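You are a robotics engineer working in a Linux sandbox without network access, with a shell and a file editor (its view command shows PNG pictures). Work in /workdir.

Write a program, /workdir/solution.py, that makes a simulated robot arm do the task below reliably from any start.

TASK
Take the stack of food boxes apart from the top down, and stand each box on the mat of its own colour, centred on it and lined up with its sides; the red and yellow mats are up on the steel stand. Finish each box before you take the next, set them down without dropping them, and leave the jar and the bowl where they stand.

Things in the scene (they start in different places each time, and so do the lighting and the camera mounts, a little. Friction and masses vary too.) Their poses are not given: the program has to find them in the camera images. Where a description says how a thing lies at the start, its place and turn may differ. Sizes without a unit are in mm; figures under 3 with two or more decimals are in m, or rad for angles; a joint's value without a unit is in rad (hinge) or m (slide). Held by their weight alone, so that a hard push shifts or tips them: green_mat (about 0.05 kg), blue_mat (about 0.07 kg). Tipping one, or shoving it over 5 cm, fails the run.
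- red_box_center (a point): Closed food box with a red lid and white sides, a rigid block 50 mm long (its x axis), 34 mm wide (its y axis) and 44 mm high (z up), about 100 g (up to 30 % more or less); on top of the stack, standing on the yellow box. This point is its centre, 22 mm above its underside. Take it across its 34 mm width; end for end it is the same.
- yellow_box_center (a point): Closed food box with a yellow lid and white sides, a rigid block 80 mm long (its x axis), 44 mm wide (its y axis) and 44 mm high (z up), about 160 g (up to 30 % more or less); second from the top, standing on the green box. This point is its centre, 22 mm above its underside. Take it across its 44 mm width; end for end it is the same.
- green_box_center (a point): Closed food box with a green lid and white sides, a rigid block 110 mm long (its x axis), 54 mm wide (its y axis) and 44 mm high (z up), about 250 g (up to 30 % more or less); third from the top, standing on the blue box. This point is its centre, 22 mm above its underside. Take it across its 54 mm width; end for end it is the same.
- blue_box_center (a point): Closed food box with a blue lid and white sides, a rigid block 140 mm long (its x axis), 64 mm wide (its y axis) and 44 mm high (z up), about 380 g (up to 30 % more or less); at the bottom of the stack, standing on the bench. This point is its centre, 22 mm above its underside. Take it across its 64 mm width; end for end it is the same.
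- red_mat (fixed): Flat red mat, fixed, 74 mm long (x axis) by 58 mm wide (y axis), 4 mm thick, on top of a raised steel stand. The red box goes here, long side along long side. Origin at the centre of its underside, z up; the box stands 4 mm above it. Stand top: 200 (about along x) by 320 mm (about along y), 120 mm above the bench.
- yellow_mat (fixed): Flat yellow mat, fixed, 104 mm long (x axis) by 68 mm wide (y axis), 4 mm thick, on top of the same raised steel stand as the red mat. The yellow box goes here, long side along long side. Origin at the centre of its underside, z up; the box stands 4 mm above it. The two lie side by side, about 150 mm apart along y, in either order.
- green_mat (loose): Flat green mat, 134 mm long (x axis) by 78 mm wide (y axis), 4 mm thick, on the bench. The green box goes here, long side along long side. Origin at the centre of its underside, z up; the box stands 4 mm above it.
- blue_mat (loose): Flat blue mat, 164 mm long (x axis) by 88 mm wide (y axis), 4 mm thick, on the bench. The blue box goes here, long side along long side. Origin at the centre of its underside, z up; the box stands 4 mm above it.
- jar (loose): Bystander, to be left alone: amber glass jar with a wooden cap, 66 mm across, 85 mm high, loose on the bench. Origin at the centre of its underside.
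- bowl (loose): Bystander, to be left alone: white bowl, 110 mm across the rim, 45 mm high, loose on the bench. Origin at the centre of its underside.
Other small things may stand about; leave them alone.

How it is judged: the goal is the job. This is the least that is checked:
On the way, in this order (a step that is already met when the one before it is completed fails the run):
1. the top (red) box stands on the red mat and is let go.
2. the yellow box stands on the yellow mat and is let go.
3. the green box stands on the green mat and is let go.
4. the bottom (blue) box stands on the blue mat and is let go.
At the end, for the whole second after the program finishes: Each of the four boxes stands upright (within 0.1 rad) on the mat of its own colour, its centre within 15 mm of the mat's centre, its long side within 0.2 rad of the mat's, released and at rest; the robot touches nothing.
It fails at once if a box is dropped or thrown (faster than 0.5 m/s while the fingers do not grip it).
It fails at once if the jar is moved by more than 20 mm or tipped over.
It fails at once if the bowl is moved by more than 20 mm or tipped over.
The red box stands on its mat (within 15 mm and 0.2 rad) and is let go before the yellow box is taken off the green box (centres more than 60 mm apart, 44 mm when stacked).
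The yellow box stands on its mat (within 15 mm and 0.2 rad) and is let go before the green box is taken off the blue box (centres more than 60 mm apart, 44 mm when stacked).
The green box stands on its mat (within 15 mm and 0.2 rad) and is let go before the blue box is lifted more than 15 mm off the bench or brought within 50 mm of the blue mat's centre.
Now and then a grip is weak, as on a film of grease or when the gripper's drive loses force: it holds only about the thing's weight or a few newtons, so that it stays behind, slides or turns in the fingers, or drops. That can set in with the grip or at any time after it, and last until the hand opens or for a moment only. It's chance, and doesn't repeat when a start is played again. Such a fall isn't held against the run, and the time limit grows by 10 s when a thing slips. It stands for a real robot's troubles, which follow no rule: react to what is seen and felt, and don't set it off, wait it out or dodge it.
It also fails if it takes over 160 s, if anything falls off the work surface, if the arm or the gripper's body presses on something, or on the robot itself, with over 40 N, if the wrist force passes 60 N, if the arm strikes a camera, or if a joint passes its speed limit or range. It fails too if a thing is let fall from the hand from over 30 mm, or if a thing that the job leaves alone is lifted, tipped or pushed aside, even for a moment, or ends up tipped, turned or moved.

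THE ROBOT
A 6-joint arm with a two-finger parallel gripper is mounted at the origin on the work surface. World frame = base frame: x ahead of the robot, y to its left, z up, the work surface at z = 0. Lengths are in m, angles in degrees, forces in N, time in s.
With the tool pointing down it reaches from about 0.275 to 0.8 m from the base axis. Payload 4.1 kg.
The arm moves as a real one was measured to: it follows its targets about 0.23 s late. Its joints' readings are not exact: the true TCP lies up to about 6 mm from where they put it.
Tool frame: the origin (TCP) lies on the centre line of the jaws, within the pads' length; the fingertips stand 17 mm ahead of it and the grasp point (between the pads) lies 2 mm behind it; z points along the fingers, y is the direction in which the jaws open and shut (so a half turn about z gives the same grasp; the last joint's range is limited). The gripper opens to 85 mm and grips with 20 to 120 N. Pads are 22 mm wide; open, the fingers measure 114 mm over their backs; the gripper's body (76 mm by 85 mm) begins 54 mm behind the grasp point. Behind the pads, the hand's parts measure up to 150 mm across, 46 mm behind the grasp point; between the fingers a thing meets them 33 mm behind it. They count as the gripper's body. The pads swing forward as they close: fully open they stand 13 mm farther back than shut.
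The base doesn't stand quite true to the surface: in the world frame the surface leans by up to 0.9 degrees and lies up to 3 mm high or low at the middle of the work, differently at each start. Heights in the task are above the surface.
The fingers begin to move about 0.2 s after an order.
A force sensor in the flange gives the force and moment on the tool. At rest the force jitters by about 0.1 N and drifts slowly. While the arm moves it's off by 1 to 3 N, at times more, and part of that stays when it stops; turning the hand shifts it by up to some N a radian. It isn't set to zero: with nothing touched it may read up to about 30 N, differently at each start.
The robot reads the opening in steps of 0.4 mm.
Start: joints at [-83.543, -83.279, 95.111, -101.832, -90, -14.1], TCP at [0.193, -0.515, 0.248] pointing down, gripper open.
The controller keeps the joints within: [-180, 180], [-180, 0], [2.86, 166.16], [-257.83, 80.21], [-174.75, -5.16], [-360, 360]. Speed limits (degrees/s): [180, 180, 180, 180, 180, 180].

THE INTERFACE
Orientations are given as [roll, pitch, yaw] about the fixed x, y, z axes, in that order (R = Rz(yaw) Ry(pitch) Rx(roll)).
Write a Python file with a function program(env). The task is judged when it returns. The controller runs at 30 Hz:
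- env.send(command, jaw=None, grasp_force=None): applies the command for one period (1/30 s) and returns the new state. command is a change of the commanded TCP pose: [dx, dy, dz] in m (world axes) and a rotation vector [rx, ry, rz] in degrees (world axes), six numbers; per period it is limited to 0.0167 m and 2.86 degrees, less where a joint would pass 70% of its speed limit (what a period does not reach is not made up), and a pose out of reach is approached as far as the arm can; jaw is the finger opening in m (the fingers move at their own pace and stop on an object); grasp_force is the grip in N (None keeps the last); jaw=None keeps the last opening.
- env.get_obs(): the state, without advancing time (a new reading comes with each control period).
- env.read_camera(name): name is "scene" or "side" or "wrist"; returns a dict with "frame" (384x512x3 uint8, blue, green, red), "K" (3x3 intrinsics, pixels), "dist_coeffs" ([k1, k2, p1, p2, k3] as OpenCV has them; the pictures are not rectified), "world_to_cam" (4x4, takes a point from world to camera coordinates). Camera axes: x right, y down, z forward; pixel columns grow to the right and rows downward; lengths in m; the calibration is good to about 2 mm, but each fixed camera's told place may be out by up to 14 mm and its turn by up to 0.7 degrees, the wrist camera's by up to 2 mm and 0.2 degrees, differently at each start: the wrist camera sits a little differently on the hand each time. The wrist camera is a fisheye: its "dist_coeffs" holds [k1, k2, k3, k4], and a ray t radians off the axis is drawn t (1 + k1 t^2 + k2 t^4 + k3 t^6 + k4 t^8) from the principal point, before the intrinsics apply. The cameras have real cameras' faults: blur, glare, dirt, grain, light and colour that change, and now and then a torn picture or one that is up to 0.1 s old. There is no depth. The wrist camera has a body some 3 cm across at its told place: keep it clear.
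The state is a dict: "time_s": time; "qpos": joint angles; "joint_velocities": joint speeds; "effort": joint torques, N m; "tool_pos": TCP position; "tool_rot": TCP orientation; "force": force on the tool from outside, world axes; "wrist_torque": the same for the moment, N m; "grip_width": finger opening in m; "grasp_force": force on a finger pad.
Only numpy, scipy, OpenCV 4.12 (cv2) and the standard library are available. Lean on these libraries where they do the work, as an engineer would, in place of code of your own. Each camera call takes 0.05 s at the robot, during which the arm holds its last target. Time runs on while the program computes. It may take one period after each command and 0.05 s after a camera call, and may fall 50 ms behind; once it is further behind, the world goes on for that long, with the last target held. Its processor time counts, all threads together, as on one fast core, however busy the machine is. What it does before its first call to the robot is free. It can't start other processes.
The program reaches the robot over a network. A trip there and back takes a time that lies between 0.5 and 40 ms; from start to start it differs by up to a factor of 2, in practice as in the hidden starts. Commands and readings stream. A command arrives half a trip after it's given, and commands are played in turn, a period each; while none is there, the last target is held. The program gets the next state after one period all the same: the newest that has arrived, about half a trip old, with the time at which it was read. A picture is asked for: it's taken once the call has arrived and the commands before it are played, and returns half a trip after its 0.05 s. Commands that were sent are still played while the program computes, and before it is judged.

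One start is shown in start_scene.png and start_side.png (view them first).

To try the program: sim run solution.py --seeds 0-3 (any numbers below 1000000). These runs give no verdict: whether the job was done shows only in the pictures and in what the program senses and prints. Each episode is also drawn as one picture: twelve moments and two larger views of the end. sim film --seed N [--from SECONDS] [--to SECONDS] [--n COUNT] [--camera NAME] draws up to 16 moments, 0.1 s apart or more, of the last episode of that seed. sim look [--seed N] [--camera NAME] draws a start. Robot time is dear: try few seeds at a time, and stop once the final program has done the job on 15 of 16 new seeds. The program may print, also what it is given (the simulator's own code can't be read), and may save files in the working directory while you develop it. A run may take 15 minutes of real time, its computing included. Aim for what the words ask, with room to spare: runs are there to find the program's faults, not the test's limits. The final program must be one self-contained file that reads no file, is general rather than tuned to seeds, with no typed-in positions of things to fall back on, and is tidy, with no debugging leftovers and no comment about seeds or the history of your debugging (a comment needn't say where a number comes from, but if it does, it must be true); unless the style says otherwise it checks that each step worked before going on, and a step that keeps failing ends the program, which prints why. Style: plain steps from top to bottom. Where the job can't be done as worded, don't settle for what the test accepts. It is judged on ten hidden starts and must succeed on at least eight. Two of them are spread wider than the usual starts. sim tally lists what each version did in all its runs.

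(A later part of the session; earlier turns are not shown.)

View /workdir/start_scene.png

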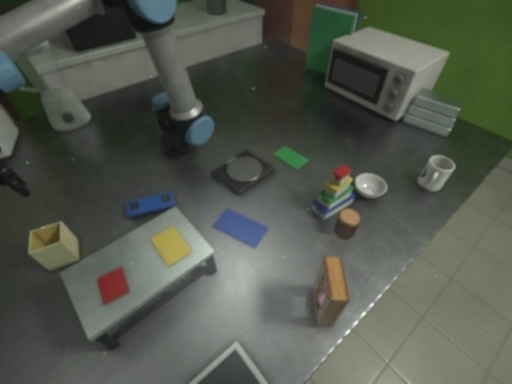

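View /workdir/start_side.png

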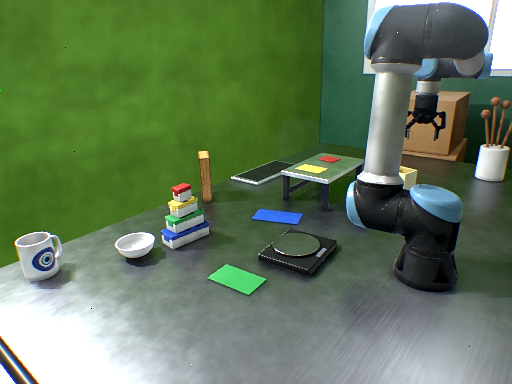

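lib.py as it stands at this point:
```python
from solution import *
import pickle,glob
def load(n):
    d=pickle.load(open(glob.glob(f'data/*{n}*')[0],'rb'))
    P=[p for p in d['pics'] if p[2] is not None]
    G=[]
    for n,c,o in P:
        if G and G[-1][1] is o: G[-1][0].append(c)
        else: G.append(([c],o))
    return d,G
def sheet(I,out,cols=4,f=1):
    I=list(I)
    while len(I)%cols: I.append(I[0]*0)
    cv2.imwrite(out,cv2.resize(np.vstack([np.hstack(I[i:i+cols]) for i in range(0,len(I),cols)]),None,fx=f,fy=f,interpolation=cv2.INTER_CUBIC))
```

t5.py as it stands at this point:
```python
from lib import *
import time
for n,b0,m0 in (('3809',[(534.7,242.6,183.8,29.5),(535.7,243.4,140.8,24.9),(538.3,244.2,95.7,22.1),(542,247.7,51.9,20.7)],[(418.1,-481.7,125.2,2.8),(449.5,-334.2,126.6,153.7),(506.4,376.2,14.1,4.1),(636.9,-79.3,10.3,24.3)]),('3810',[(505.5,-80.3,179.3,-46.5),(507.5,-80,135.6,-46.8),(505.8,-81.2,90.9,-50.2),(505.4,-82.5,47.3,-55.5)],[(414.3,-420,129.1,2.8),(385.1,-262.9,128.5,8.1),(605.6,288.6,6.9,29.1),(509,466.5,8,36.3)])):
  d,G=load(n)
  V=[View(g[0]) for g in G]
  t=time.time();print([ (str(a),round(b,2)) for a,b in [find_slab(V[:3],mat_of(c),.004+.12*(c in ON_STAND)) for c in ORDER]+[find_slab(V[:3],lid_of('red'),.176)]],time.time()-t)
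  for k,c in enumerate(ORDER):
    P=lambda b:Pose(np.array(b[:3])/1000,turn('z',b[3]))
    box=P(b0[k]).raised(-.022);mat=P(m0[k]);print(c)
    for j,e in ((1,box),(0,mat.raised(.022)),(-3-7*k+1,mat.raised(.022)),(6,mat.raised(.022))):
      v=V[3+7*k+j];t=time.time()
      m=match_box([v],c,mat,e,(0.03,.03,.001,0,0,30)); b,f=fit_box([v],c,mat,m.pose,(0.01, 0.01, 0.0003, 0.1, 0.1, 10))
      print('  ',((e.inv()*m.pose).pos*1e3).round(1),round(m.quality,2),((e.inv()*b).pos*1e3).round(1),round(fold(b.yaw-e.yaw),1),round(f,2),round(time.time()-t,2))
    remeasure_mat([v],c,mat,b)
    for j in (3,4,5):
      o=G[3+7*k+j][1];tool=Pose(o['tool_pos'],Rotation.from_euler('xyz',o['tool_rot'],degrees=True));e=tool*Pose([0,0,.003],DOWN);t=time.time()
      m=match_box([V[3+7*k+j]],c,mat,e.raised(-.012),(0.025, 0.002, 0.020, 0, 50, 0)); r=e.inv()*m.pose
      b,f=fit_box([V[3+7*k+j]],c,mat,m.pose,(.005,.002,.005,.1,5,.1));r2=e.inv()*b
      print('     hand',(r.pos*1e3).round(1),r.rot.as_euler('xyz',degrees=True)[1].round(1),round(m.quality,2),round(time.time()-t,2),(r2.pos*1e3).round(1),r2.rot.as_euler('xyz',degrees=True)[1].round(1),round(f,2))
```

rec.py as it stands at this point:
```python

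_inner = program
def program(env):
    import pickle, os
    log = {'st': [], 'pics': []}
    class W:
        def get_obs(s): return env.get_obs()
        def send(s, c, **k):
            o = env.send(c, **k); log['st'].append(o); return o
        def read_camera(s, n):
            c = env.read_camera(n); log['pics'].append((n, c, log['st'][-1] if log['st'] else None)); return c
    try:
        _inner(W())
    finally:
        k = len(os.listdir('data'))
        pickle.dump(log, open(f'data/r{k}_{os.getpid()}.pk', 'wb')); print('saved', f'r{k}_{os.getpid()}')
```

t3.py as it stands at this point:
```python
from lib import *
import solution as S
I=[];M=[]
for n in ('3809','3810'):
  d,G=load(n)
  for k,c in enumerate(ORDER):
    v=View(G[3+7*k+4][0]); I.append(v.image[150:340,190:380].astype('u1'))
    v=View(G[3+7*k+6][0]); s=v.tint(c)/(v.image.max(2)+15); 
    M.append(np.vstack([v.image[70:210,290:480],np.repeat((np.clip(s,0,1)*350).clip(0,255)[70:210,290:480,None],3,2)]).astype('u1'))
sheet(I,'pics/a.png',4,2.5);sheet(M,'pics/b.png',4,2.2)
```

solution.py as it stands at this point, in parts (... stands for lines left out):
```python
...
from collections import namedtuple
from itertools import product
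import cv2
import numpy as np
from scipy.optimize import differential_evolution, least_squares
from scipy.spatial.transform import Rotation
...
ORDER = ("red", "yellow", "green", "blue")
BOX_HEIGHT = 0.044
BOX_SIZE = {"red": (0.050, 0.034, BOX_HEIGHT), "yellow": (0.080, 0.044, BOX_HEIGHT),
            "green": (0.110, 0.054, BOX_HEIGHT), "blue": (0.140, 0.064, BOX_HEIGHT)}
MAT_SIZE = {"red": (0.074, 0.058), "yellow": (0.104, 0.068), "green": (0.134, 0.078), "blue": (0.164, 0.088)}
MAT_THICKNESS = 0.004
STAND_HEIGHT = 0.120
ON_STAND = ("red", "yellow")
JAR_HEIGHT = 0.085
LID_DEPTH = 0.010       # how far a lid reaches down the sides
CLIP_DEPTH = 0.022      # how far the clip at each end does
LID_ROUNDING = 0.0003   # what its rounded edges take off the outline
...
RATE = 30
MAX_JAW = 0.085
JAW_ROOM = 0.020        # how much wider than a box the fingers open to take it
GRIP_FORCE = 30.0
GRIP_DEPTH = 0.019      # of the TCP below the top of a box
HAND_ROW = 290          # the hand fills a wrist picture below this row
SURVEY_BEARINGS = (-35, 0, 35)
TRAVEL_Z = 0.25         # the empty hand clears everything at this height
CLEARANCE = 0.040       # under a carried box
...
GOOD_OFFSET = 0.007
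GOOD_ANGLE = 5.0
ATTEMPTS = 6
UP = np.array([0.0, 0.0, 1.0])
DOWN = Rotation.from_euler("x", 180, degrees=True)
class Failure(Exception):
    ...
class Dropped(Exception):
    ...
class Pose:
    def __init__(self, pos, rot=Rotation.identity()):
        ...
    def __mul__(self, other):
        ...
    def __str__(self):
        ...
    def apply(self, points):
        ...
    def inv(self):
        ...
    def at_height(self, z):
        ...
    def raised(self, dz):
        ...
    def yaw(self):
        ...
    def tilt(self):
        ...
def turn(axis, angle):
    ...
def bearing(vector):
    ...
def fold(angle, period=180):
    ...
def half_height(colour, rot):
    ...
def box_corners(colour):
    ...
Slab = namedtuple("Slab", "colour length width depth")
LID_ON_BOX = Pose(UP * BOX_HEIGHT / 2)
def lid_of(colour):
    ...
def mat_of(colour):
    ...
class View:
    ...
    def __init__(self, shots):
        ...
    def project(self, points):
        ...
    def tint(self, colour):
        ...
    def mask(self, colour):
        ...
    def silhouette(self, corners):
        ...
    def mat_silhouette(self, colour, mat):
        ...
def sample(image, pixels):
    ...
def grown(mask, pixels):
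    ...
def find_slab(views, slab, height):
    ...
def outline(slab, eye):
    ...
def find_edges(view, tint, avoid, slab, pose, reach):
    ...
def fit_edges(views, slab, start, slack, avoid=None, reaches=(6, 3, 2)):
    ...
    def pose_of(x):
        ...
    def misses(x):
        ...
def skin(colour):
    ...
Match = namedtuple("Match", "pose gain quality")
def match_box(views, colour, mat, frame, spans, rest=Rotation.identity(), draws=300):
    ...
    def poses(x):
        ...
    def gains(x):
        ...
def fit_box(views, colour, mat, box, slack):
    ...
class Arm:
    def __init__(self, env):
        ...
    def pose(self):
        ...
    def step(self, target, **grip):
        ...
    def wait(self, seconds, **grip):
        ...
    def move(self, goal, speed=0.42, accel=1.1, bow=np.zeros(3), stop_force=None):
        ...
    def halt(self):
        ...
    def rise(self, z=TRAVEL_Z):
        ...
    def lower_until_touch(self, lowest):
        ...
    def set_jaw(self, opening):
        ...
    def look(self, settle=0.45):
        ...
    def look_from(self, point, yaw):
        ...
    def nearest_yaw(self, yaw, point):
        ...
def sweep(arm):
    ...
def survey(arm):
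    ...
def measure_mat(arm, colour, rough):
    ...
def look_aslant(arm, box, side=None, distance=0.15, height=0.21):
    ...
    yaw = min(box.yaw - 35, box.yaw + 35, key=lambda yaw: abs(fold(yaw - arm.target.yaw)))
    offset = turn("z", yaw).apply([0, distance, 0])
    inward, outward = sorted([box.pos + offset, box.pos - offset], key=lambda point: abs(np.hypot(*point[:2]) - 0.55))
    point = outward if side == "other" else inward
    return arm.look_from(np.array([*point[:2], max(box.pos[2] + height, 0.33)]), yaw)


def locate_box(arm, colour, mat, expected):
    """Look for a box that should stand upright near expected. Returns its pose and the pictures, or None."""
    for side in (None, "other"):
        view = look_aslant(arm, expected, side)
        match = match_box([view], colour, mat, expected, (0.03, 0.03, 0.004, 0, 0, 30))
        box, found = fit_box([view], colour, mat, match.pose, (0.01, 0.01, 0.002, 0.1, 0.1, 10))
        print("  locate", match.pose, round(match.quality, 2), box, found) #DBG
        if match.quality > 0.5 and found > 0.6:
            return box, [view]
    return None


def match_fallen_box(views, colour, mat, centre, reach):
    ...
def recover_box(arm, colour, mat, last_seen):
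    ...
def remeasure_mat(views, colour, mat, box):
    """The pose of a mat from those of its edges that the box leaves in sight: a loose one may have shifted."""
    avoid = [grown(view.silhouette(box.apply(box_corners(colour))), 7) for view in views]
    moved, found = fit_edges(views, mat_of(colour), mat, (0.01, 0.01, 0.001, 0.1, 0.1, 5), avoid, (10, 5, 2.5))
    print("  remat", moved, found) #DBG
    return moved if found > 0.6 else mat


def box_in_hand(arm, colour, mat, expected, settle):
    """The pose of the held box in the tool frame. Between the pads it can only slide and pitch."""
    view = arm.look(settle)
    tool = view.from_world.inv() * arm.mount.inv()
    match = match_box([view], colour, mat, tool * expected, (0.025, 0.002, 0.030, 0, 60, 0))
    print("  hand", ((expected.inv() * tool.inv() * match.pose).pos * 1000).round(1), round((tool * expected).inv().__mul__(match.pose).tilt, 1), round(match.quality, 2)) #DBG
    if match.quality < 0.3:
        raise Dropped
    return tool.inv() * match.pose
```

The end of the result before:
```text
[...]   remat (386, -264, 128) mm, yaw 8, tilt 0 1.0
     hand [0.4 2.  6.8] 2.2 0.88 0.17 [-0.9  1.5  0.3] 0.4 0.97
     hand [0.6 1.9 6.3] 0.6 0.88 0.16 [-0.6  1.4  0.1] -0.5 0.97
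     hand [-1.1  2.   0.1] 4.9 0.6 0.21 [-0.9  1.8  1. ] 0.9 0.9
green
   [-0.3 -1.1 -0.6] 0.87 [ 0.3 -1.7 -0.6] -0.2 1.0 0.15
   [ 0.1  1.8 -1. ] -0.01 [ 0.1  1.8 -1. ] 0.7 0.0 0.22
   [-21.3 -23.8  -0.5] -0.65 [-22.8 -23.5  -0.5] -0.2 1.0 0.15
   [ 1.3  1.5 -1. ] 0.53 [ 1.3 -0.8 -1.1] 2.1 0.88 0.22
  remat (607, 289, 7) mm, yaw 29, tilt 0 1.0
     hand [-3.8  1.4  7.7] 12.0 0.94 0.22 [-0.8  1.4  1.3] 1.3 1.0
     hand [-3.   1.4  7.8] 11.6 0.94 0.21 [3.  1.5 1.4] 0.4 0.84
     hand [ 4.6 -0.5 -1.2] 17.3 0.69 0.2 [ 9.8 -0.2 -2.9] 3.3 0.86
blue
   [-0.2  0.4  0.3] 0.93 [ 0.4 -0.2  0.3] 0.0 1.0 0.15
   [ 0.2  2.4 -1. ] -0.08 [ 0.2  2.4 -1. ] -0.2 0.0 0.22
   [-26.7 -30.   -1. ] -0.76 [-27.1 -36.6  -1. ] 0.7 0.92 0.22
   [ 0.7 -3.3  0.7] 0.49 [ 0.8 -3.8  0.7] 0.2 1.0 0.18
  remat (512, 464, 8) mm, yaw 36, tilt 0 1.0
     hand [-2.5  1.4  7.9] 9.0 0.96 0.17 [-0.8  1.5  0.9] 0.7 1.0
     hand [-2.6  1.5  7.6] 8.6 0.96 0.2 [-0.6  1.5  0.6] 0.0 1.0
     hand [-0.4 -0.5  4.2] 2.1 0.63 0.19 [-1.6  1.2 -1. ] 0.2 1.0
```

```bash
cd /workdir; python3 - <<'E'
s=open('/workdir/solution.py').read()
s=s[:s.index('def box_in_hand')]
s=s.replace('''def locate_box(arm, colour, mat, expected):''','''def locate_box(arm, colour, mat, expected, height_doubt):''')
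s=s.replace("(0.03, 0.03, 0.004, 0, 0, 30)","(0.03, 0.03, height_doubt, 0, 0, 30)").replace("(0.01, 0.01, 0.002, 0.1, 0.1, 10)","(0.01, 0.01, 0.0003, 0.1, 0.1, 10)")
s=s.replace("match.quality > 0.5 and found > 0.6","match.quality > 0.2 and found > 0.6 and match.quality + found > 1.1")
s+='''def box_in_hand(arm, colour, mat, held, settle):
    """The pose of the box in the tool frame, where it was last at held. Between the pads it can slide and pitch."""
    view = arm.look(settle)
    tool = view.from_world.inv() * arm.mount.inv()
    slack = (0.005, 0.002, 0.005, 0.1, 3, 0.1)
    box, found = fit_box([view], colour, mat, tool * held, slack)
    print("  hand", (tool.inv() * box).pos.round(4), round((tool.inv() * box * Pose([0,0,0],DOWN)).tilt, 1), round(found, 2), round(arm.state["grasp_force"]), arm.state["time_s"]) #DBG
    if found < 0.75 or has_slipped(held, tool.inv() * box):
        match = match_box([view], colour, mat, tool * Pose([0, 0, 0.018], DOWN), (0.025, 0.002, 0.020, 0, 50, 0))
        other, other_found = fit_box([view], colour, mat, match.pose, slack)
        print("  hand2", (tool.inv() * other).pos.round(4), round((tool.inv() * other * Pose([0,0,0],DOWN)).tilt, 1), round(other_found, 2), match.quality) #DBG
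        if match.quality < 0.3 and found < 0.5:
            raise Dropped
        if other_found > found:
            box = other
    return tool.inv() * box


def has_slipped(before, after):
    change = before.inv() * after
    return np.linalg.norm(change.pos) > 0.006 or change.tilt > 7


# ------------------------------------------------------------------------------- handling boxes

def is_finished(box, mat):
    offset = box.pos - mat.raised(BOX_HEIGHT / 2).pos
    return np.linalg.norm(offset) < GOOD_OFFSET and abs(fold(box.yaw - mat.yaw)) < GOOD_ANGLE and box.tilt < GOOD_ANGLE


def aim(arm, colour, mat, box, views):
    """Bring the open hand over a box and measure the box again from there. Returns its pose, or None."""
    box = Pose(box.pos, turn("z", arm.nearest_yaw(box.yaw, box.pos)))
    above = box * Pose(UP * (BOX_HEIGHT / 2 + 0.045), DOWN)
    arm.wait(0, jaw=min(MAX_JAW, BOX_SIZE[colour][1] + JAW_ROOM))
    arm.move(above.at_height(max(above.pos[2], 0.2)))
    if not arm.move(above, 0.2, stop_force=15):
        return None
    view = arm.look()
    box, _ = fit_box([*views, view], colour, mat, box, (0.01, 0.01, 0.005, 0.1, 0.1, 10))
    box, found = fit_box([view], colour, mat, box, (0.005, 0.005, 0.0003, 0.1, 0.1, 5))
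    print("  aim", box, found) #DBG
    return Pose(box.pos, turn("z", box.yaw)) if found > 0.5 else None


def grip(arm, colour, tool):
    """Close the fingers at the pose tool. True if they then hold something of the box's width."""
    width = BOX_SIZE[colour][1]
    arm.move(tool * Pose(-UP * 0.042), 0.15)
    if arm.move(tool, 0.055, stop_force=8):
        arm.wait(0.15)
        opening = arm.set_jaw(0)
        if abs(opening - width) < 0.004:
            arm.holding = opening
            return True
    let_go(arm, width + JAW_ROOM)
    return False


def let_go(arm, opening):
    arm.set_jaw(opening)
    arm.move(arm.target * Pose(-UP * 0.05), 0.2)


def set_down(arm, colour, held, place):
    """Lower the box, which sits at held in the hand, gently into the pose place, and let go."""
    tool = place * held.inv()
    if arm.target.pos[2] > tool.pos[2] + 0.040:
        arm.move(tool.at_height(arm.target.pos[2]))
        arm.move(tool.raised(0.035), 0.22)
    if arm.move(tool.raised(min(0.006, arm.target.pos[2] - tool.pos[2])), 0.05, stop_force=8):
        arm.wait(0.3)
        arm.lower_until_touch(tool.pos[2] - 0.006)
    print("  touch", round((arm.pose().pos[2] - tool.pos[2]) * 1000, 1), arm.state["time_s"]) #DBG
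    let_go(arm, arm.holding + 0.014)


def carrying_height(colour, start, end, mats):
    """The height at which the underside of a box clears whatever may stand on its way."""
    path = np.linspace(start[:2], end[:2], 30)
    tops = [JAR_HEIGHT]
    for name in ON_STAND:
        gap = np.linalg.norm(path - mats[name].pos[:2], axis=1).min() - BOX_SIZE[colour][0] / 2
        if gap < 0.17:
            tops.append(mats[name].pos[2])
        if gap < 0.07 and ORDER.index(name) < ORDER.index(colour):
            tops.append(mats[name].pos[2] + BOX_HEIGHT)
    return max(tops) + CLEARANCE


def transfer(arm, colour, box, views, mats):
    """Move a box to its mat. Returns where it should now stand, or None if that is not known."""
    mat = mats[colour]
    box = aim(arm, colour, mat, box, views)
    if box is None:
        return None
    held = Pose(UP * (BOX_HEIGHT / 2 - GRIP_DEPTH), DOWN)
    if not grip(arm, colour, box * held.inv()):
        print(f"{colour}: the fingers missed the box")
        return None
    gripped = box_in_hand(arm, colour, mat, held, 0)

    # Lift it a little and see that it comes along.
    arm.move(arm.target.raised(0.020), 0.1)
    lifted = box_in_hand(arm, colour, mat, gripped, 0.25)
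    if has_slipped(gripped, lifted):
        print(f"{colour}: the box slips; setting it back")
        set_down(arm, colour, held * gripped.inv() * lifted, box)
        return box

    # Carry it over the mat, keeping away from the arm's base.
    place = Pose(mat.raised(BOX_HEIGHT / 2).pos, turn("z", arm.nearest_yaw(mat.yaw, mat.pos)))
    arm.rise(carrying_height(colour, box.pos, place.pos, mats) + BOX_HEIGHT - GRIP_DEPTH)
    middle = (box.pos + place.pos) / 2 * [1, 1, 0]
    bow = middle * max(0, np.hypot(*box.pos[:2]) / 2 + np.hypot(*place.pos[:2]) / 2 - np.linalg.norm(middle)) / np.linalg.norm(middle) / 2
    arm.move((place * held.inv()).at_height(arm.target.pos[2]), 0.3, 0.7, bow)

    # Set it down, allowing for any slip on the way.
    arrived = box_in_hand(arm, colour, mat, lifted, 0.25)
    if has_slipped(gripped, arrived):
        print(f"{colour}: the box has shifted in the fingers")
        held = held * gripped.inv() * arrived
    set_down(arm, colour, held, place)
    return place


def finish_box(arm, colour, mats, expected, height_doubt):
    """Work on one box until it is seen to stand on its mat. Returns where it stood at first, and if it fell."""
    first, fell, last_seen = None, False, expected
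    for attempt in range(ATTEMPTS + 1):
        seen = expected and locate_box(arm, colour, mats[colour], expected, height_doubt)
        box, views = seen or recover_box(arm, colour, mats[colour], last_seen)
        first, last_seen, height_doubt = first or box, box, 0.001
        if np.linalg.norm(box.pos - mats[colour].pos) < 0.15:
            mats[colour] = remeasure_mat(views, colour, mats[colour], box)
        if is_finished(box, mats[colour]):
            print(f"{colour}: on its mat, {np.linalg.norm((box.pos - mats[colour].pos)[:2]) * 1000:.1f} mm and "
                  f"{abs(fold(box.yaw - mats[colour].yaw)):.1f} degrees off")
            return first, fell
        if attempt == ATTEMPTS:
            raise Failure(f"the {colour} box is still not on its mat after {ATTEMPTS} tries")
        if box.tilt > 40:
            raise Failure("tumbled")
        try:
            expected = transfer(arm, colour, box, views, mats)
            last_seen = expected or box
        except Dropped:
            print(f"{colour}: the box fell", arm.pose(), arm.state["time_s"])
            expected, last_seen, fell = None, arm.pose(), True
            arm.holding = None
            arm.halt()
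            let_go(arm, BOX_SIZE[colour][1] + JAW_ROOM)


def program(env):
    arm = Arm(env)
    try:
        mats, top = survey(arm)
        height_doubt = 0.012
        for colour in ORDER:
            mats[colour] = measure_mat(arm, colour, mats[colour])
            top, fell = finish_box(arm, colour, mats, top, height_doubt)
            top, height_doubt = top.raised(-BOX_HEIGHT), 0.004
        print("All four boxes stand on their mats.")
    except Failure as reason:
        print("Stopped:", reason)
'''
open('/workdir/solution.py','w').write(s)
E
cat > rec.py <<'E'

_inner = program
def program(env):
    import pickle, os
    log = {'st': [], 'pics': []}
    S = dict(n=0, t=None, last=None, drop=0)
    class W:
        def get_obs(s): return env.get_obs()
        def send(s, c, **k):
            if k.get('jaw') == 0:
                S['n'] += 1; S['t'] = 0.0
            elif k.get('jaw'): S['t'] = None
            elif S['t'] is not None and S['n'] in DROPS:
                S['t'] += np.hypot(c[0], c[1])
                if S['t'] > DROPS[S['n']]:
                    k = dict(jaw=log['st'][-1]['grip_width'] + 0.006); S['t'] = None; S['drop'] = 9; print('STAGED DROP')
            if S['drop']:
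                S['drop'] -= 1
                if not S['drop']: k = dict(jaw=0)
            o = env.send(c, **k); log['st'].append(o); return o
        def read_camera(s, n):
            c = env.read_camera(n); log['pics'].append((n, c, log['st'][-1] if log['st'] else None)); return c
    try:
        _inner(W())
    finally:
        k = len(os.listdir('data'))
        pickle.dump(log, open(f'data/r{k}_{os.getpid()}.pk', 'wb')); print('saved', f'r{k}_{os.getpid()}')
E
cat > mk.sh <<'E'
( cat solution.py; echo "DROPS = ${1:-dict()}"; cat rec.py ) > dev.py
E
sh mk.sh; sim run dev.py --seeds 2-5
```

```text
seed 2: ran (87.04 s, 0.44 s of it while the program computed)
  peaks (forces smoothed over 0.04 s; joint_speed as a share of its limit): {'wrist_N': 7.5, 'joint_speed': 0.48}
  printed:
    {'red mat': ('(470, -454, 124) mm, yaw 156, tilt 0', 0.85), 'yellow mat': ('(498, -306, 124) mm, yaw 162, tilt 0', 0.86), 'green mat': ('(566, 238, 4) mm, yaw 18, tilt 0', 0.83), 'blue mat': ('(578, 22, 4) mm, yaw 12, tilt 0', 0.82), 'stack': ('(546, 410, 176) mm, yaw 126, tilt 0', 0.78)}
      mat (466, -456, 121) mm, yaw 157, tilt 0 1.0
      locate (543, 411, 159) mm, yaw 128, tilt 0 0.85 (543, 411, 159) mm, yaw 127, tilt 0 0.9838709677419355
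      aim (543, 410, 160) mm, yaw -52, tilt 0 1.0
      hand [-0.0003  0.0005  0.0033] 0.0 0.95 30 16.675
      hand [-0.0005  0.0007  0.0037] 0.1 0.97 30 17.4667
      hand [-0.0006  0.0007  0.0041] 0.3 0.9 30 22.6833
      touch -0.2 25.275
      locate (466, -455, 143) mm, yaw -23, tilt 0 0.7 (465, -455, 142) mm, yaw -23, tilt 0 0.9482758620689655
      remat (467, -453, 121) mm, yaw 157, tilt 0 1.0
    red: on its mat, 2.3 mm and 0.2 degrees off
      mat (498, -306, 123) mm, yaw 161, tilt 0 1.0
      locate (544, 407, 118) mm, yaw 126, tilt 0 0.88 (547, 410, 118) mm, yaw 128, tilt 0 0.6451612903225806
      aim (544, 409, 117) mm, yaw -53, tilt 0 1.0
      hand [ 0.0001 -0.0002  0.0023] 0.6 0.97 32 37.225
      hand [ 0.0002 -0.0001  0.0025] 0.9 0.97 29 38.0083
      hand [-0.0006  0.0008  0.0047] 0.7 0.92 29 42.7333
      touch 0.0 45.25
      locate (496, -305, 145) mm, yaw -20, tilt 0 0.67 (497, -300, 145) mm, yaw -20, tilt 0 0.65
      remat (498, -304, 122) mm, yaw 161, tilt 0 1.0
    yellow: on its mat, 4.4 mm and 0.0 degrees off
      mat (567, 239, 9) mm, yaw 15, tilt 0 1.0
      locate (545, 414, 71) mm, yaw 122, tilt 0 0.87 (546, 414, 71) mm, yaw 122, tilt 0 1.0
      aim (544, 413, 73) mm, yaw -57, tilt 0 1.0
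      hand [-0.0004 -0.0001  0.0023] 0.2 0.94 34 57.1333
      hand [-0.0004 -0.      0.0025] 0.1 0.97 34 57.925
      hand [-0.0005  0.0012  0.0046] 0.1 1.0 34 60.4083
      touch 0.1 63.4
      locate (567, 238, 31) mm, yaw 15, tilt 0 0.44 (567, 238, 31) mm, yaw 16, tilt 0 1.0
      remat (566, 240, 9) mm, yaw 15, tilt 0 1.0
    green: on its mat, 1.9 mm and 0.5 degrees off
      mat (577, 20, 7) mm, yaw 14, tilt 0 1.0
      locate (546, 414, 28) mm, yaw 127, tilt 0 0.91 (546, 414, 28) mm, yaw 127, tilt 0 1.0
      aim (545, 414, 29) mm, yaw -53, tilt 0 1.0
      hand [-0.0005 -0.0001  0.0029] 0.1 0.93 37 75.1333
      hand [-0.0005 -0.0001  0.003 ] 0.1 0.93 36 75.9167
      hand [-0.0006  0.0004  0.0038] 0.7 1.0 36 79.175
      touch 0.7 82.0917
      locate (578, 19, 28) mm, yaw 14, tilt 0 0.48 (576, 19, 28) mm, yaw 14, tilt 0 1.0
      remat (575, 21, 7) mm, yaw 14, tilt 0 1.0
    blue: on its mat, 1.8 mm and 0.5 degrees off
    All four boxes stand on their mats.
    saved r4_15679
seed 3: ran (84.21 s, 0.57 s of it while the program computed)
  peaks (forces smoothed over 0.04 s; joint_speed as a share of its limit): {'wrist_N': 11.72, 'joint_speed': 0.43}
  printed:
    {'red mat': ('(474, -454, 124) mm, yaw 168, tilt 0', 0.82), 'yellow mat': ('(442, -298, 124) mm, yaw 0, tilt 0', 0.88), 'green mat': ('(650, 98, 4) mm, yaw 6, tilt 0', 0.84), 'blue mat': ('(630, 286, 4) mm, yaw 36, tilt 0', 0.78), 'stack': ('(474, 298, 176) mm, yaw 78, tilt 0', 0.82)}
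      mat (474, -456, 122) mm, yaw 168, tilt 0 1.0
      locate (479, 296, 151) mm, yaw 80, tilt 0 0.84 (479, 296, 151) mm, yaw 80, tilt 0 0.967741935483871
      aim (476, 297, 156) mm, yaw 80, tilt 0 0.967741935483871
      hand [0.0003 0.0002 0.0032] 0.4 0.9 31 16.95
      hand [0.     0.0005 0.0041] 0.7 0.92 31 17.7417
      hand [-0.0006  0.0008  0.01  ] 0.3 0.91 38 22.425
    red: the box has shifted in the fingers
      touch -1.2 24.8167
      locate (474, -456, 143) mm, yaw -11, tilt 0 0.6 (474, -455, 143) mm, yaw -12, tilt 0 0.9666666666666667
      remat (474, -455, 122) mm, yaw 168, tilt 0 1.0
    red: on its mat, 0.8 mm and 0.2 degrees off
      mat (438, -299, 121) mm, yaw 2, tilt 0 1.0
      locate (477, 295, 109) mm, yaw 77, tilt 0 0.86 (480, 295, 109) mm, yaw 74, tilt 0 1.0
      aim (476, 296, 114) mm, yaw 78, tilt 0 1.0
      hand [-0.0002 -0.0003  0.0039] 0.8 0.97 32 36.9917
      hand [-0.0003 -0.0002  0.0041] 0.8 0.97 31 37.775
      hand [-0.0014  0.0009  0.007 ] 0.9 1.0 31 41.9
      touch 3.5 44.0833
      locate (438, -301, 143) mm, yaw 1, tilt 0 0.65 (438, -300, 143) mm, yaw 1, tilt 0 1.0
      remat (439, -301, 121) mm, yaw 2, tilt 0 1.0
    yellow: on its mat, 1.3 mm and 0.2 degrees off
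      mat (648, 98, 9) mm, yaw 3, tilt 0 1.0
      locate (480, 292, 63) mm, yaw 73, tilt 0 0.87 (482, 292, 63) mm, yaw 71, tilt 0 1.0
      aim (478, 293, 68) mm, yaw 72, tilt 0 1.0
      hand [-0.0008 -0.0003  0.0023] 0.3 0.94 34 55.375
      hand [-0.001  -0.0002  0.0024] 0.2 0.97 33 56.1667
      hand [0.0006 0.0001 0.0061] 0.3 0.96 36 58.6167
      touch 3.9 61.2083
      locate (649, 98, 30) mm, yaw 4, tilt 0 0.29 (650, 99, 30) mm, yaw 4, tilt 0 1.0
      remat (648, 98, 9) mm, yaw 3, tilt 0 1.0
    green: on its mat, 2.1 mm and 0.4 degrees off
      mat (629, 283, 9) mm, yaw 34, tilt 0 1.0
      locate (479, 295, 22) mm, yaw 70, tilt 0 0.92 (481, 294, 22) mm, yaw 70, tilt 0 1.0
      remat (631, 284, 10) mm, yaw 33, tilt 0 1.0
      aim (478, 294, 24) mm, yaw 70, tilt 0 1.0
      hand [-0.      0.0002  0.0035] 0.5 0.97 35 73.3583
      hand [-0.      0.0002  0.0035] 0.6 0.97 34 74.15
      hand [0.     0.0001 0.0034] 0.9 1.0 34 76.4083
      touch 0.5 79.325
      locate (632, 285, 31) mm, yaw 33, tilt 0 0.43 (633, 285, 31) mm, yaw 32, tilt 0 1.0
      remat (629, 283, 10) mm, yaw 34, tilt 0 0.96875
    blue: on its mat, 4.5 mm and 1.3 degrees off
    All four boxes stand on their mats.
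    saved r3_15678
seed 4: ran (83.75 s, 0.3 s of it while the program computed)
  peaks (forces smoothed over 0.04 s; joint_speed as a share of its limit): {'wrist_N': 14.77, 'joint_speed': 0.44}
  printed:
    {'red mat': ('(606, -370, 124) mm, yaw 162, tilt 0', 0.81), 'yellow mat': ('(606, -222, 124) mm, yaw 174, tilt 0', 0.81), 'green mat': ('(386, 382, 4) mm, yaw 30, tilt 0', 0.85), 'blue mat': ('(602, -22, 4) mm, yaw 18, tilt 0', 0.79), 'stack': ('(566, 318, 176) mm, yaw 144, tilt 0', 0.77)}
      mat (604, -369, 129) mm, yaw 162, tilt 0 1.0
      locate (564, 319, 155) mm, yaw 142, tilt 0 0.85 (564, 319, 155) mm, yaw 141, tilt 0 1.0
      aim (564, 317, 157) mm, yaw -38, tilt 0 1.0
      hand [-0.0002  0.0003  0.0035] 0.3 0.9 31 15.6667
      hand [-0.0001  0.0003  0.0036] 0.5 0.9 30 16.45
      hand [-0.0001  0.0003  0.0036] 0.8 0.9 30 20.8083
      touch 0.3 23.225
      locate (604, -368, 150) mm, yaw -17, tilt 0 0.65 (603, -368, 150) mm, yaw -18, tilt 0 0.9322033898305084
      remat (604, -367, 129) mm, yaw 162, tilt 0 1.0
    red: on its mat, 1.1 mm and 0.1 degrees off
      mat (605, -222, 128) mm, yaw 174, tilt 0 1.0
      locate (565, 315, 112) mm, yaw 140, tilt 0 0.88 (567, 318, 112) mm, yaw 140, tilt 0 0.6451612903225806
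      aim (566, 314, 114) mm, yaw -40, tilt 0 1.0
      hand [ 0.     -0.0005  0.0029] 0.1 0.94 32 34.45
      hand [ 0.     -0.0004  0.0031] 0.3 0.94 32 35.2333
      hand [-0.0008  0.0008  0.0057] 0.3 0.95 32 39.0917
      touch 2.0 41.4083
      locate (604, -221, 150) mm, yaw -5, tilt 0 0.67 (604, -221, 150) mm, yaw -6, tilt 0 0.9827586206896551
      remat (605, -221, 128) mm, yaw 174, tilt 0 1.0
    yellow: on its mat, 1.6 mm and 0.4 degrees off
      mat (387, 384, 9) mm, yaw 28, tilt 0 1.0
      locate (565, 317, 65) mm, yaw 139, tilt 0 0.88 (565, 317, 65) mm, yaw 139, tilt 0 0.9838709677419355
      aim (565, 313, 70) mm, yaw -41, tilt 0 1.0
      hand [-0.0003 -0.0003  0.0025] 0.1 0.97 34 53.8833
      hand [-0.0003 -0.0002  0.0027] 0.3 0.97 34 54.6667
      hand [-0.0004  0.0003  0.0035] 0.1 1.0 34 57.0917
      touch -0.2 60.1083
      locate (388, 383, 31) mm, yaw 27, tilt 0 0.45 (388, 384, 31) mm, yaw 28, tilt 0 1.0
      remat (388, 384, 9) mm, yaw 28, tilt 0 1.0
    green: on its mat, 0.5 mm and 0.1 degrees off
      mat (599, -24, 8) mm, yaw 20, tilt 0 1.0
      locate (563, 312, 25) mm, yaw 142, tilt 0 0.93 (564, 313, 24) mm, yaw 142, tilt 0 1.0
      aim (564, 312, 26) mm, yaw -38, tilt 0 1.0
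      hand [-0.0005 -0.0003  0.0027] 0.3 0.97 37 72.2667
      hand [-0.0005 -0.0003  0.0029] 0.2 0.97 36 73.05
      hand [-0.0007 -0.      0.0066] 0.7 0.97 38 76.175
      touch 4.5 78.9583
      locate (599, -25, 31) mm, yaw 20, tilt 0 0.48 (597, -25, 31) mm, yaw 21, tilt 0 1.0
      remat (598, -23, 8) mm, yaw 21, tilt 0 1.0
    blue: on its mat, 1.9 mm and 0.0 degrees off
    All four boxes stand on their mats.
    saved r6_15680
seed 5: ran (86.12 s, 0.32 s of it while the program computed)
  peaks (forces smoothed over 0.04 s; joint_speed as a share of its limit): {'wrist_N': 12.07, 'joint_speed': 0.45}
  printed:
    {'red mat': ('(494, -334, 124) mm, yaw 162, tilt 0', 0.86), 'yellow mat': ('(490, -470, 124) mm, yaw 168, tilt 0', 0.86), 'green mat': ('(458, 498, 4) mm, yaw 24, tilt 0', 0.85), 'blue mat': ('(522, 350, 4) mm, yaw 24, tilt 0', 0.77), 'stack': ('(662, 6, 176) mm, yaw 24, tilt 0', 0.77)}
      mat (495, -335, 120) mm, yaw 159, tilt 0 1.0
      locate (663, 8, 154) mm, yaw 26, tilt 0 0.86 (663, 8, 154) mm, yaw 25, tilt 0 1.0
      aim (663, 7, 155) mm, yaw 25, tilt 0 1.0
      hand [-0.0016  0.0023  0.0068] 1.4 0.9 30 14.5333
      hand [-0.0013  0.0024  0.0074] 2.6 0.9 30 15.325
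      hand [-0.0005  0.0016  0.0054] 2.7 0.92 30 18.0417
      touch 0.3 20.6
      locate (495, -336, 141) mm, yaw -22, tilt 0 0.58 (495, -336, 141) mm, yaw -22, tilt 0 0.9333333333333333
      remat (495, -335, 120) mm, yaw 159, tilt 0 1.0
    red: on its mat, 1.5 mm and 0.4 degrees off
      mat (488, -470, 119) mm, yaw 167, tilt 0 1.0
      locate (665, 10, 109) mm, yaw 27, tilt 0 0.87 (666, 11, 109) mm, yaw 27, tilt 0 1.0
      aim (665, 10, 111) mm, yaw 27, tilt 0 1.0
      hand [0.     0.0013 0.004 ] 0.9 0.91 32 31.7333
      hand [0.0001 0.0014 0.0043] 1.4 0.91 32 32.5167
      hand [0.0005 0.0008 0.003 ] 1.1 0.93 32 36.375
      touch 0.3 39.1917
      locate (488, -471, 140) mm, yaw -13, tilt 0 0.55 (487, -471, 140) mm, yaw -13, tilt 0 0.9482758620689655
      remat (487, -469, 119) mm, yaw 166, tilt 0 1.0
    yellow: on its mat, 1.6 mm and 0.5 degrees off
      mat (457, 496, 13) mm, yaw 22, tilt 0 1.0
      locate (663, 12, 63) mm, yaw 28, tilt 0 0.89 (663, 12, 63) mm, yaw 28, tilt 0 1.0
      aim (663, 11, 66) mm, yaw 28, tilt 0 1.0
      hand [-0.0007  0.0003  0.001 ] 1.1 0.93 34 54.2083
      hand [-0.0009  0.0003  0.0008] 0.8 0.9 34 55.0
      hand [-0.0008  0.0009  0.0025] 1.6 0.96 34 58.7833
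      touch -1.7 61.9083
      locate (459, 494, 35) mm, yaw 22, tilt 0 0.41 (458, 494, 35) mm, yaw 22, tilt 0 1.0
      remat (456, 495, 13) mm, yaw 22, tilt 0 1.0
    green: on its mat, 2.1 mm and 0.1 degrees off
      mat (522, 349, 11) mm, yaw 26, tilt 0 1.0
      locate (666, 11, 23) mm, yaw 34, tilt 0 0.92 (666, 11, 23) mm, yaw 33, tilt 0 1.0
      aim (667, 12, 22) mm, yaw 33, tilt 0 1.0
      hand [-0.0001  0.0006  0.0014] 1.0 0.93 38 74.1833
      hand [-0.0001  0.0006  0.0015] 1.1 0.93 37 74.9667
      hand [-0.0002  0.001   0.0023] 1.4 1.0 37 78.0917
      touch -2.5 81.275
      locate (524, 346, 34) mm, yaw 26, tilt 0 0.43 (523, 345, 34) mm, yaw 27, tilt 0 1.0
      remat (522, 347, 11) mm, yaw 26, tilt 0 1.0
    blue: on its mat, 2.1 mm and 0.2 degrees off
    All four boxes stand on their mats.
    saved r5_15681
seed 2 drawn, picture: /workdir/pics/film_7_2.png
seed 3 drawn, picture: /workdir/pics/film_7_3.png
seed 4 drawn, picture: /workdir/pics/film_7_4.png
seed 5 drawn, picture: /workdir/pics/film_7_5.png
4 run
```

```bash
cd /workdir; cat > tr.py <<'E'
from lib import *
import sys
rows=[]
for n in sys.argv[1:]:
    d,G=load(n); st=d['st']; im=np.full((260,1800,3),255,'u1'); t=np.array([o['time_s'] for o in st]); k=1790/t[-1]
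    for x in range(0,int(t[-1]),5): cv2.line(im,(int(x*k),0),(int(x*k),260),(220,220,220)); cv2.putText(im,str(x),(int(x*k),12),0,.4,0)
    f0=st[0]['force'][2]
    for f,c in ((lambda o:o['grasp_force']*4,(0,0,255)),(lambda o:o['grip_width']*2500,(0,150,0)),(lambda o:o['tool_pos'][2]*500,(200,0,0)),(lambda o:60+(o['force'][2]-f0)*6,(0,0,0))):
        cv2.polylines(im,[np.int32([[a*k,255-f(o)] for a,o in zip(t,st)])],False,c)
    rows.append(im)
cv2.imwrite('pics/a.png',np.vstack(rows))
E
python3 tr.py 15679 15678 15680 15681
```

View /workdir/pics/a.png

View /workdir/pics/film_7_4.png

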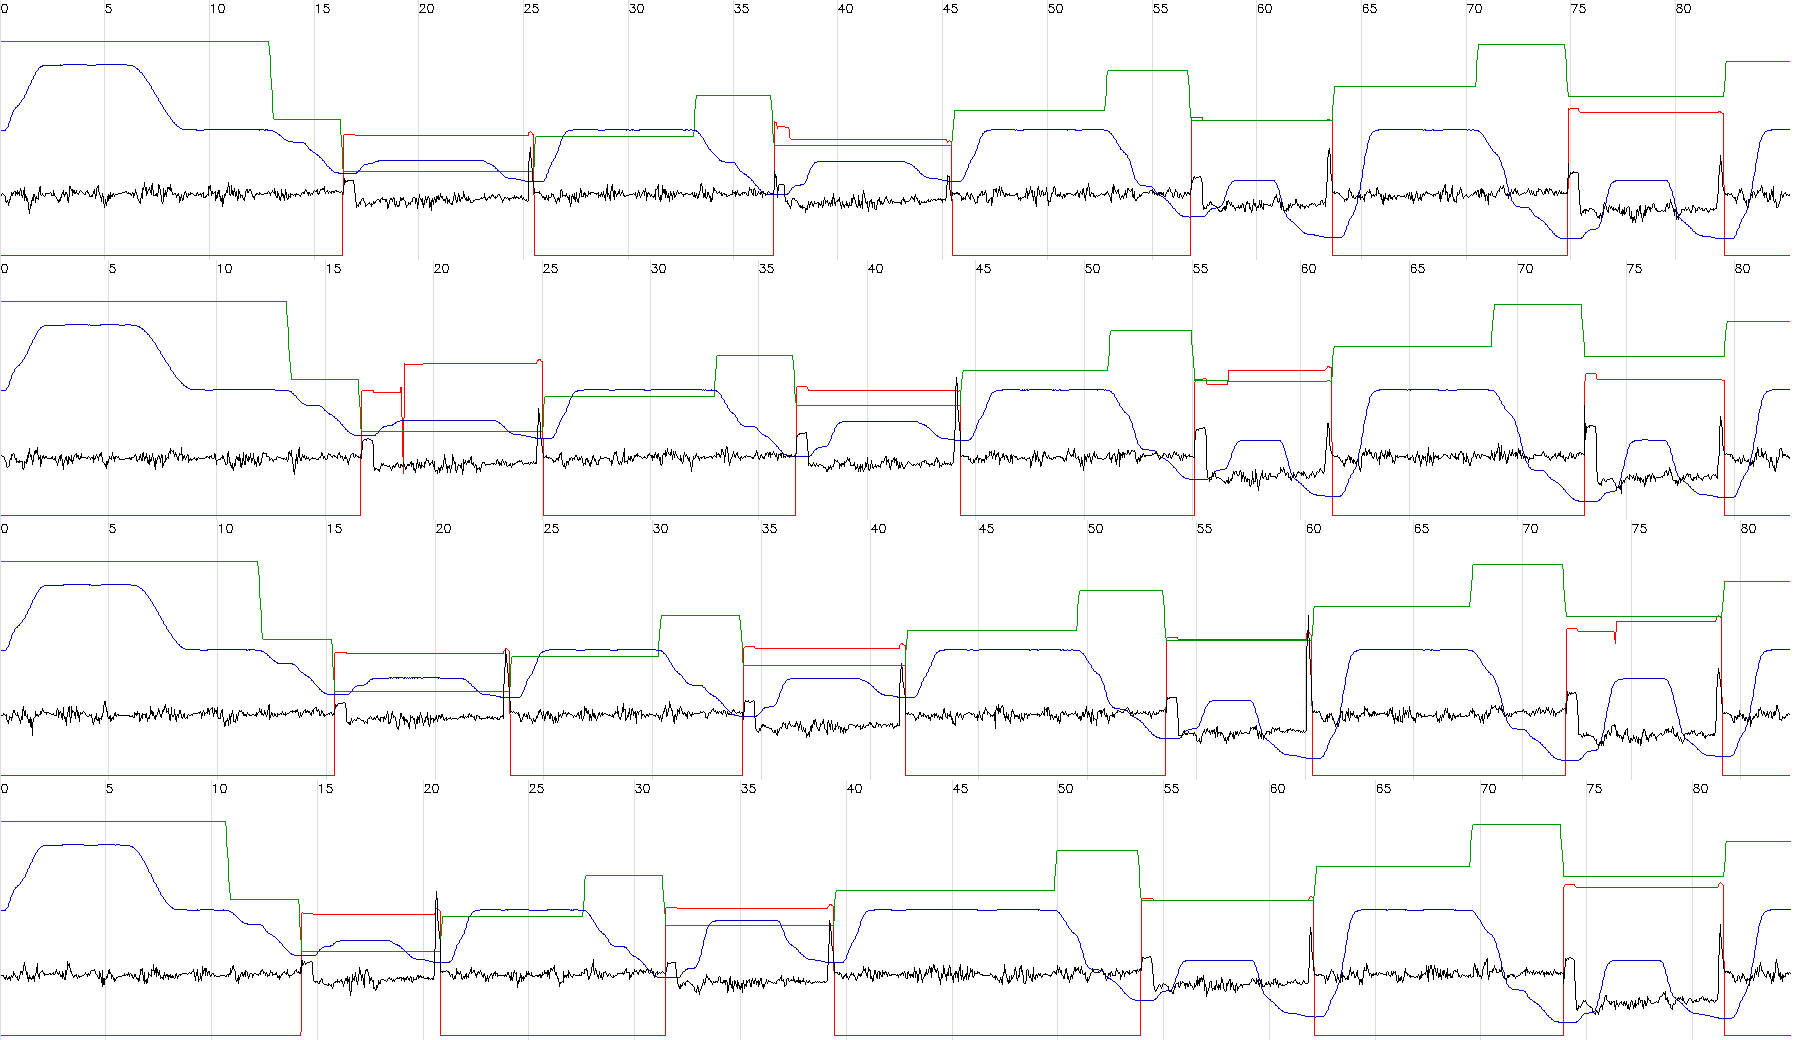

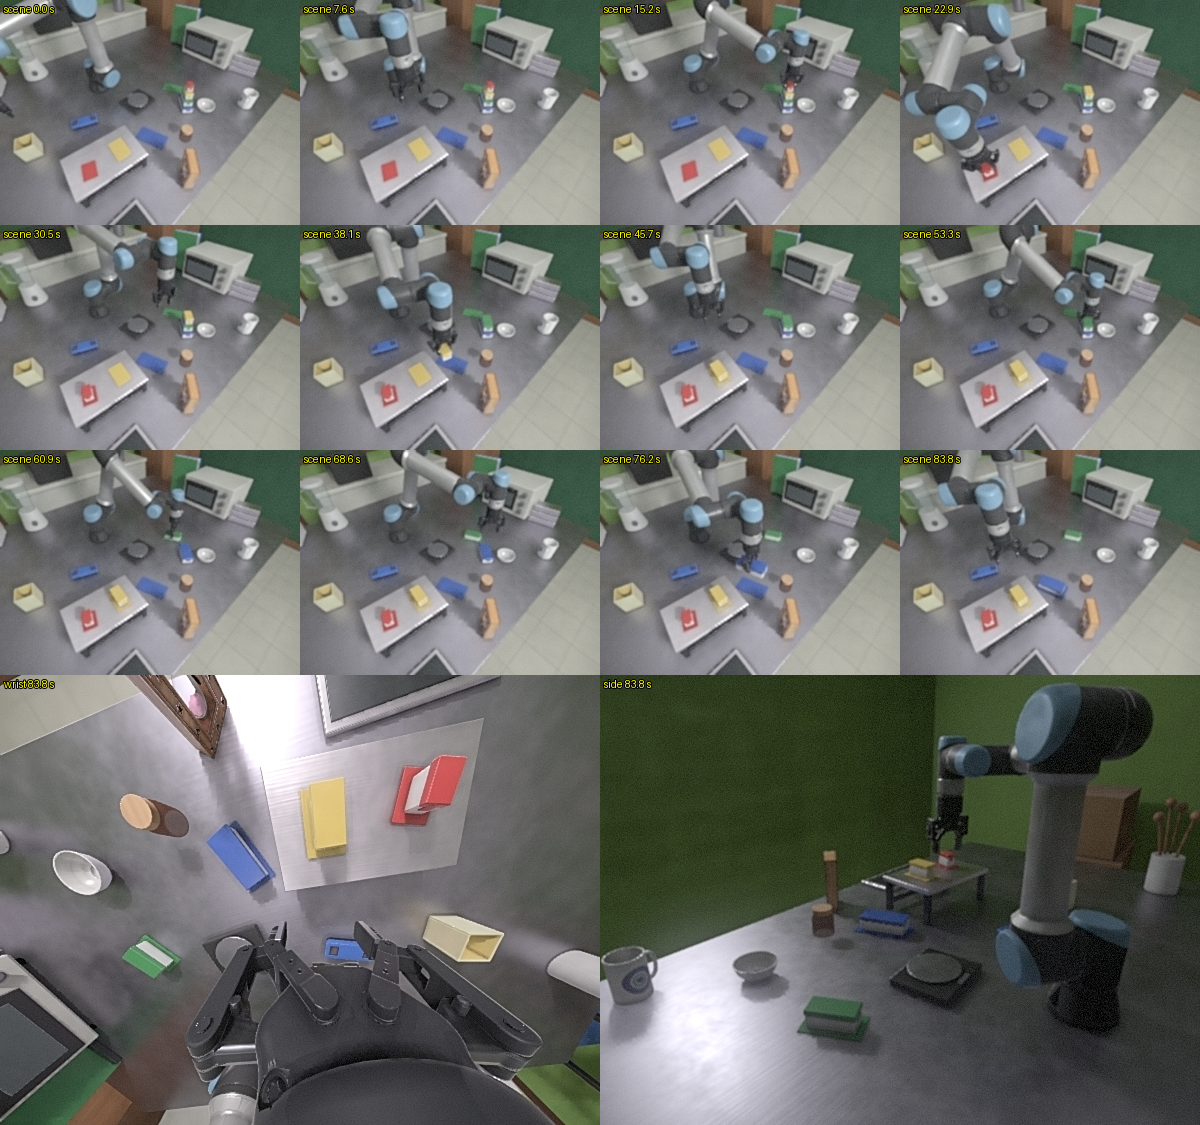

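```bash
cd /workdir; sh mk.sh "{1:0.25,3:0.3,5:0.12}"; sim run dev.py --seeds 6-7 | grep -v "hand \|mat (" 
```

```text
seed 6: ran (84.43 s, 0.4 s of it while the program computed)
  peaks (forces smoothed over 0.04 s; joint_speed as a share of its limit): {'wrist_N': 10.8, 'joint_speed': 0.5}
  printed:
    {'red mat': ('(542, -254, 124) mm, yaw 174, tilt 0', 0.8), 'yellow mat': ('(522, -414, 124) mm, yaw 12, tilt 0', 0.8), 'green mat': ('(678, 170, 4) mm, yaw 24, tilt 0', 0.73), 'blue mat': ('(502, -58, 4) mm, yaw 30, tilt 0', 0.77), 'stack': ('(534, 282, 176) mm, yaw 84, tilt 0', 0.79)}
      locate (536, 280, 159) mm, yaw 84, tilt 0 0.85 (536, 280, 159) mm, yaw 84, tilt 0 0.8225806451612904
      aim (534, 281, 161) mm, yaw 83, tilt 0 1.0
      touch 0.2 22.2667
      locate (538, -253, 151) mm, yaw -9, tilt 0 0.61 (538, -252, 150) mm, yaw -7, tilt 0 0.9666666666666667
    red: on its mat, 2.0 mm and 1.0 degrees off
      locate (536, 281, 115) mm, yaw 86, tilt 0 0.86 (539, 280, 115) mm, yaw 85, tilt 0 0.7419354838709677
      aim (533, 282, 119) mm, yaw 86, tilt 0 1.0
      touch 2.0 43.1917
      locate (518, -415, 153) mm, yaw 13, tilt 0 0.7 (518, -415, 153) mm, yaw 13, tilt 0 1.0
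    yellow: on its mat, 1.3 mm and 0.3 degrees off
      locate (537, 280, 70) mm, yaw 82, tilt 0 0.86 (538, 280, 70) mm, yaw 82, tilt 0 1.0
      aim (534, 282, 74) mm, yaw 82, tilt 0 1.0
      touch 1.0 60.4167
      locate (675, 167, 32) mm, yaw 24, tilt 0 0.73 (674, 170, 32) mm, yaw 24, tilt 0 1.0
    green: on its mat, 2.4 mm and 0.9 degrees off
      locate (533, 279, 30) mm, yaw 83, tilt 0 0.91 (534, 279, 30) mm, yaw 82, tilt 0 1.0
      aim (532, 278, 30) mm, yaw 82, tilt 0 1.0
      touch 0.7 79.575
      locate (500, -59, 33) mm, yaw 30, tilt 0 0.29 (498, -60, 33) mm, yaw 30, tilt 0 1.0
    blue: on its mat, 2.6 mm and 0.2 degrees off
    All four boxes stand on their mats.
    saved r8_7315
seed 7: ran (83.32 s, 0.38 s of it while the program computed)
  peaks (forces smoothed over 0.04 s; joint_speed as a share of its limit): {'wrist_N': 10.36, 'joint_speed': 0.46}
  printed:
    {'red mat': ('(562, -326, 124) mm, yaw 12, tilt 0', 0.86), 'yellow mat': ('(550, -166, 124) mm, yaw 168, tilt 0', 0.85), 'green mat': ('(630, 258, 4) mm, yaw 12, tilt 0', 0.79), 'blue mat': ('(526, 74, 4) mm, yaw 6, tilt 0', 0.78), 'stack': ('(374, 294, 176) mm, yaw 138, tilt 0', 0.84)}
      locate (374, 290, 153) mm, yaw 139, tilt 0 0.83 (374, 289, 153) mm, yaw 138, tilt 0 1.0
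      aim (374, 296, 161) mm, yaw -41, tilt 0 1.0
      touch 1.4 23.7417
      locate (561, -327, 146) mm, yaw 10, tilt 0 0.74 (560, -328, 146) mm, yaw 9, tilt 0 1.0
    red: on its mat, 1.3 mm and 0.0 degrees off
      locate (375, 291, 112) mm, yaw 144, tilt 0 0.89 (376, 291, 112) mm, yaw 144, tilt 0 1.0
      aim (375, 294, 117) mm, yaw -36, tilt 0 1.0
      touch 0.9 42.075
      locate (545, -164, 148) mm, yaw -13, tilt 0 0.57 (545, -163, 148) mm, yaw -12, tilt 0 0.8983050847457628
    yellow: on its mat, 2.5 mm and 0.1 degrees off
      locate (375, 292, 68) mm, yaw 147, tilt 0 0.89 (376, 292, 68) mm, yaw 147, tilt 0 1.0
      aim (375, 294, 72) mm, yaw -32, tilt 0 1.0
      touch 0.1 60.1333
      locate (630, 255, 34) mm, yaw 11, tilt 0 0.44 (631, 256, 34) mm, yaw 11, tilt 0 1.0
    green: on its mat, 1.5 mm and 0.5 degrees off
      locate (377, 297, 28) mm, yaw 147, tilt 0 0.93 (377, 297, 28) mm, yaw 147, tilt 0 1.0
      aim (377, 296, 28) mm, yaw -33, tilt 0 1.0
      touch 0.9 78.5167
      locate (525, 76, 31) mm, yaw 5, tilt 0 0.4 (527, 75, 31) mm, yaw 5, tilt 0 1.0
    blue: on its mat, 0.8 mm and 0.3 degrees off
    All four boxes stand on their mats.
    saved r7_7316
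seed 6 drawn, picture: /workdir/pics/film_9_6.png
seed 7 drawn, picture: /workdir/pics/film_9_7.png
2 run
```

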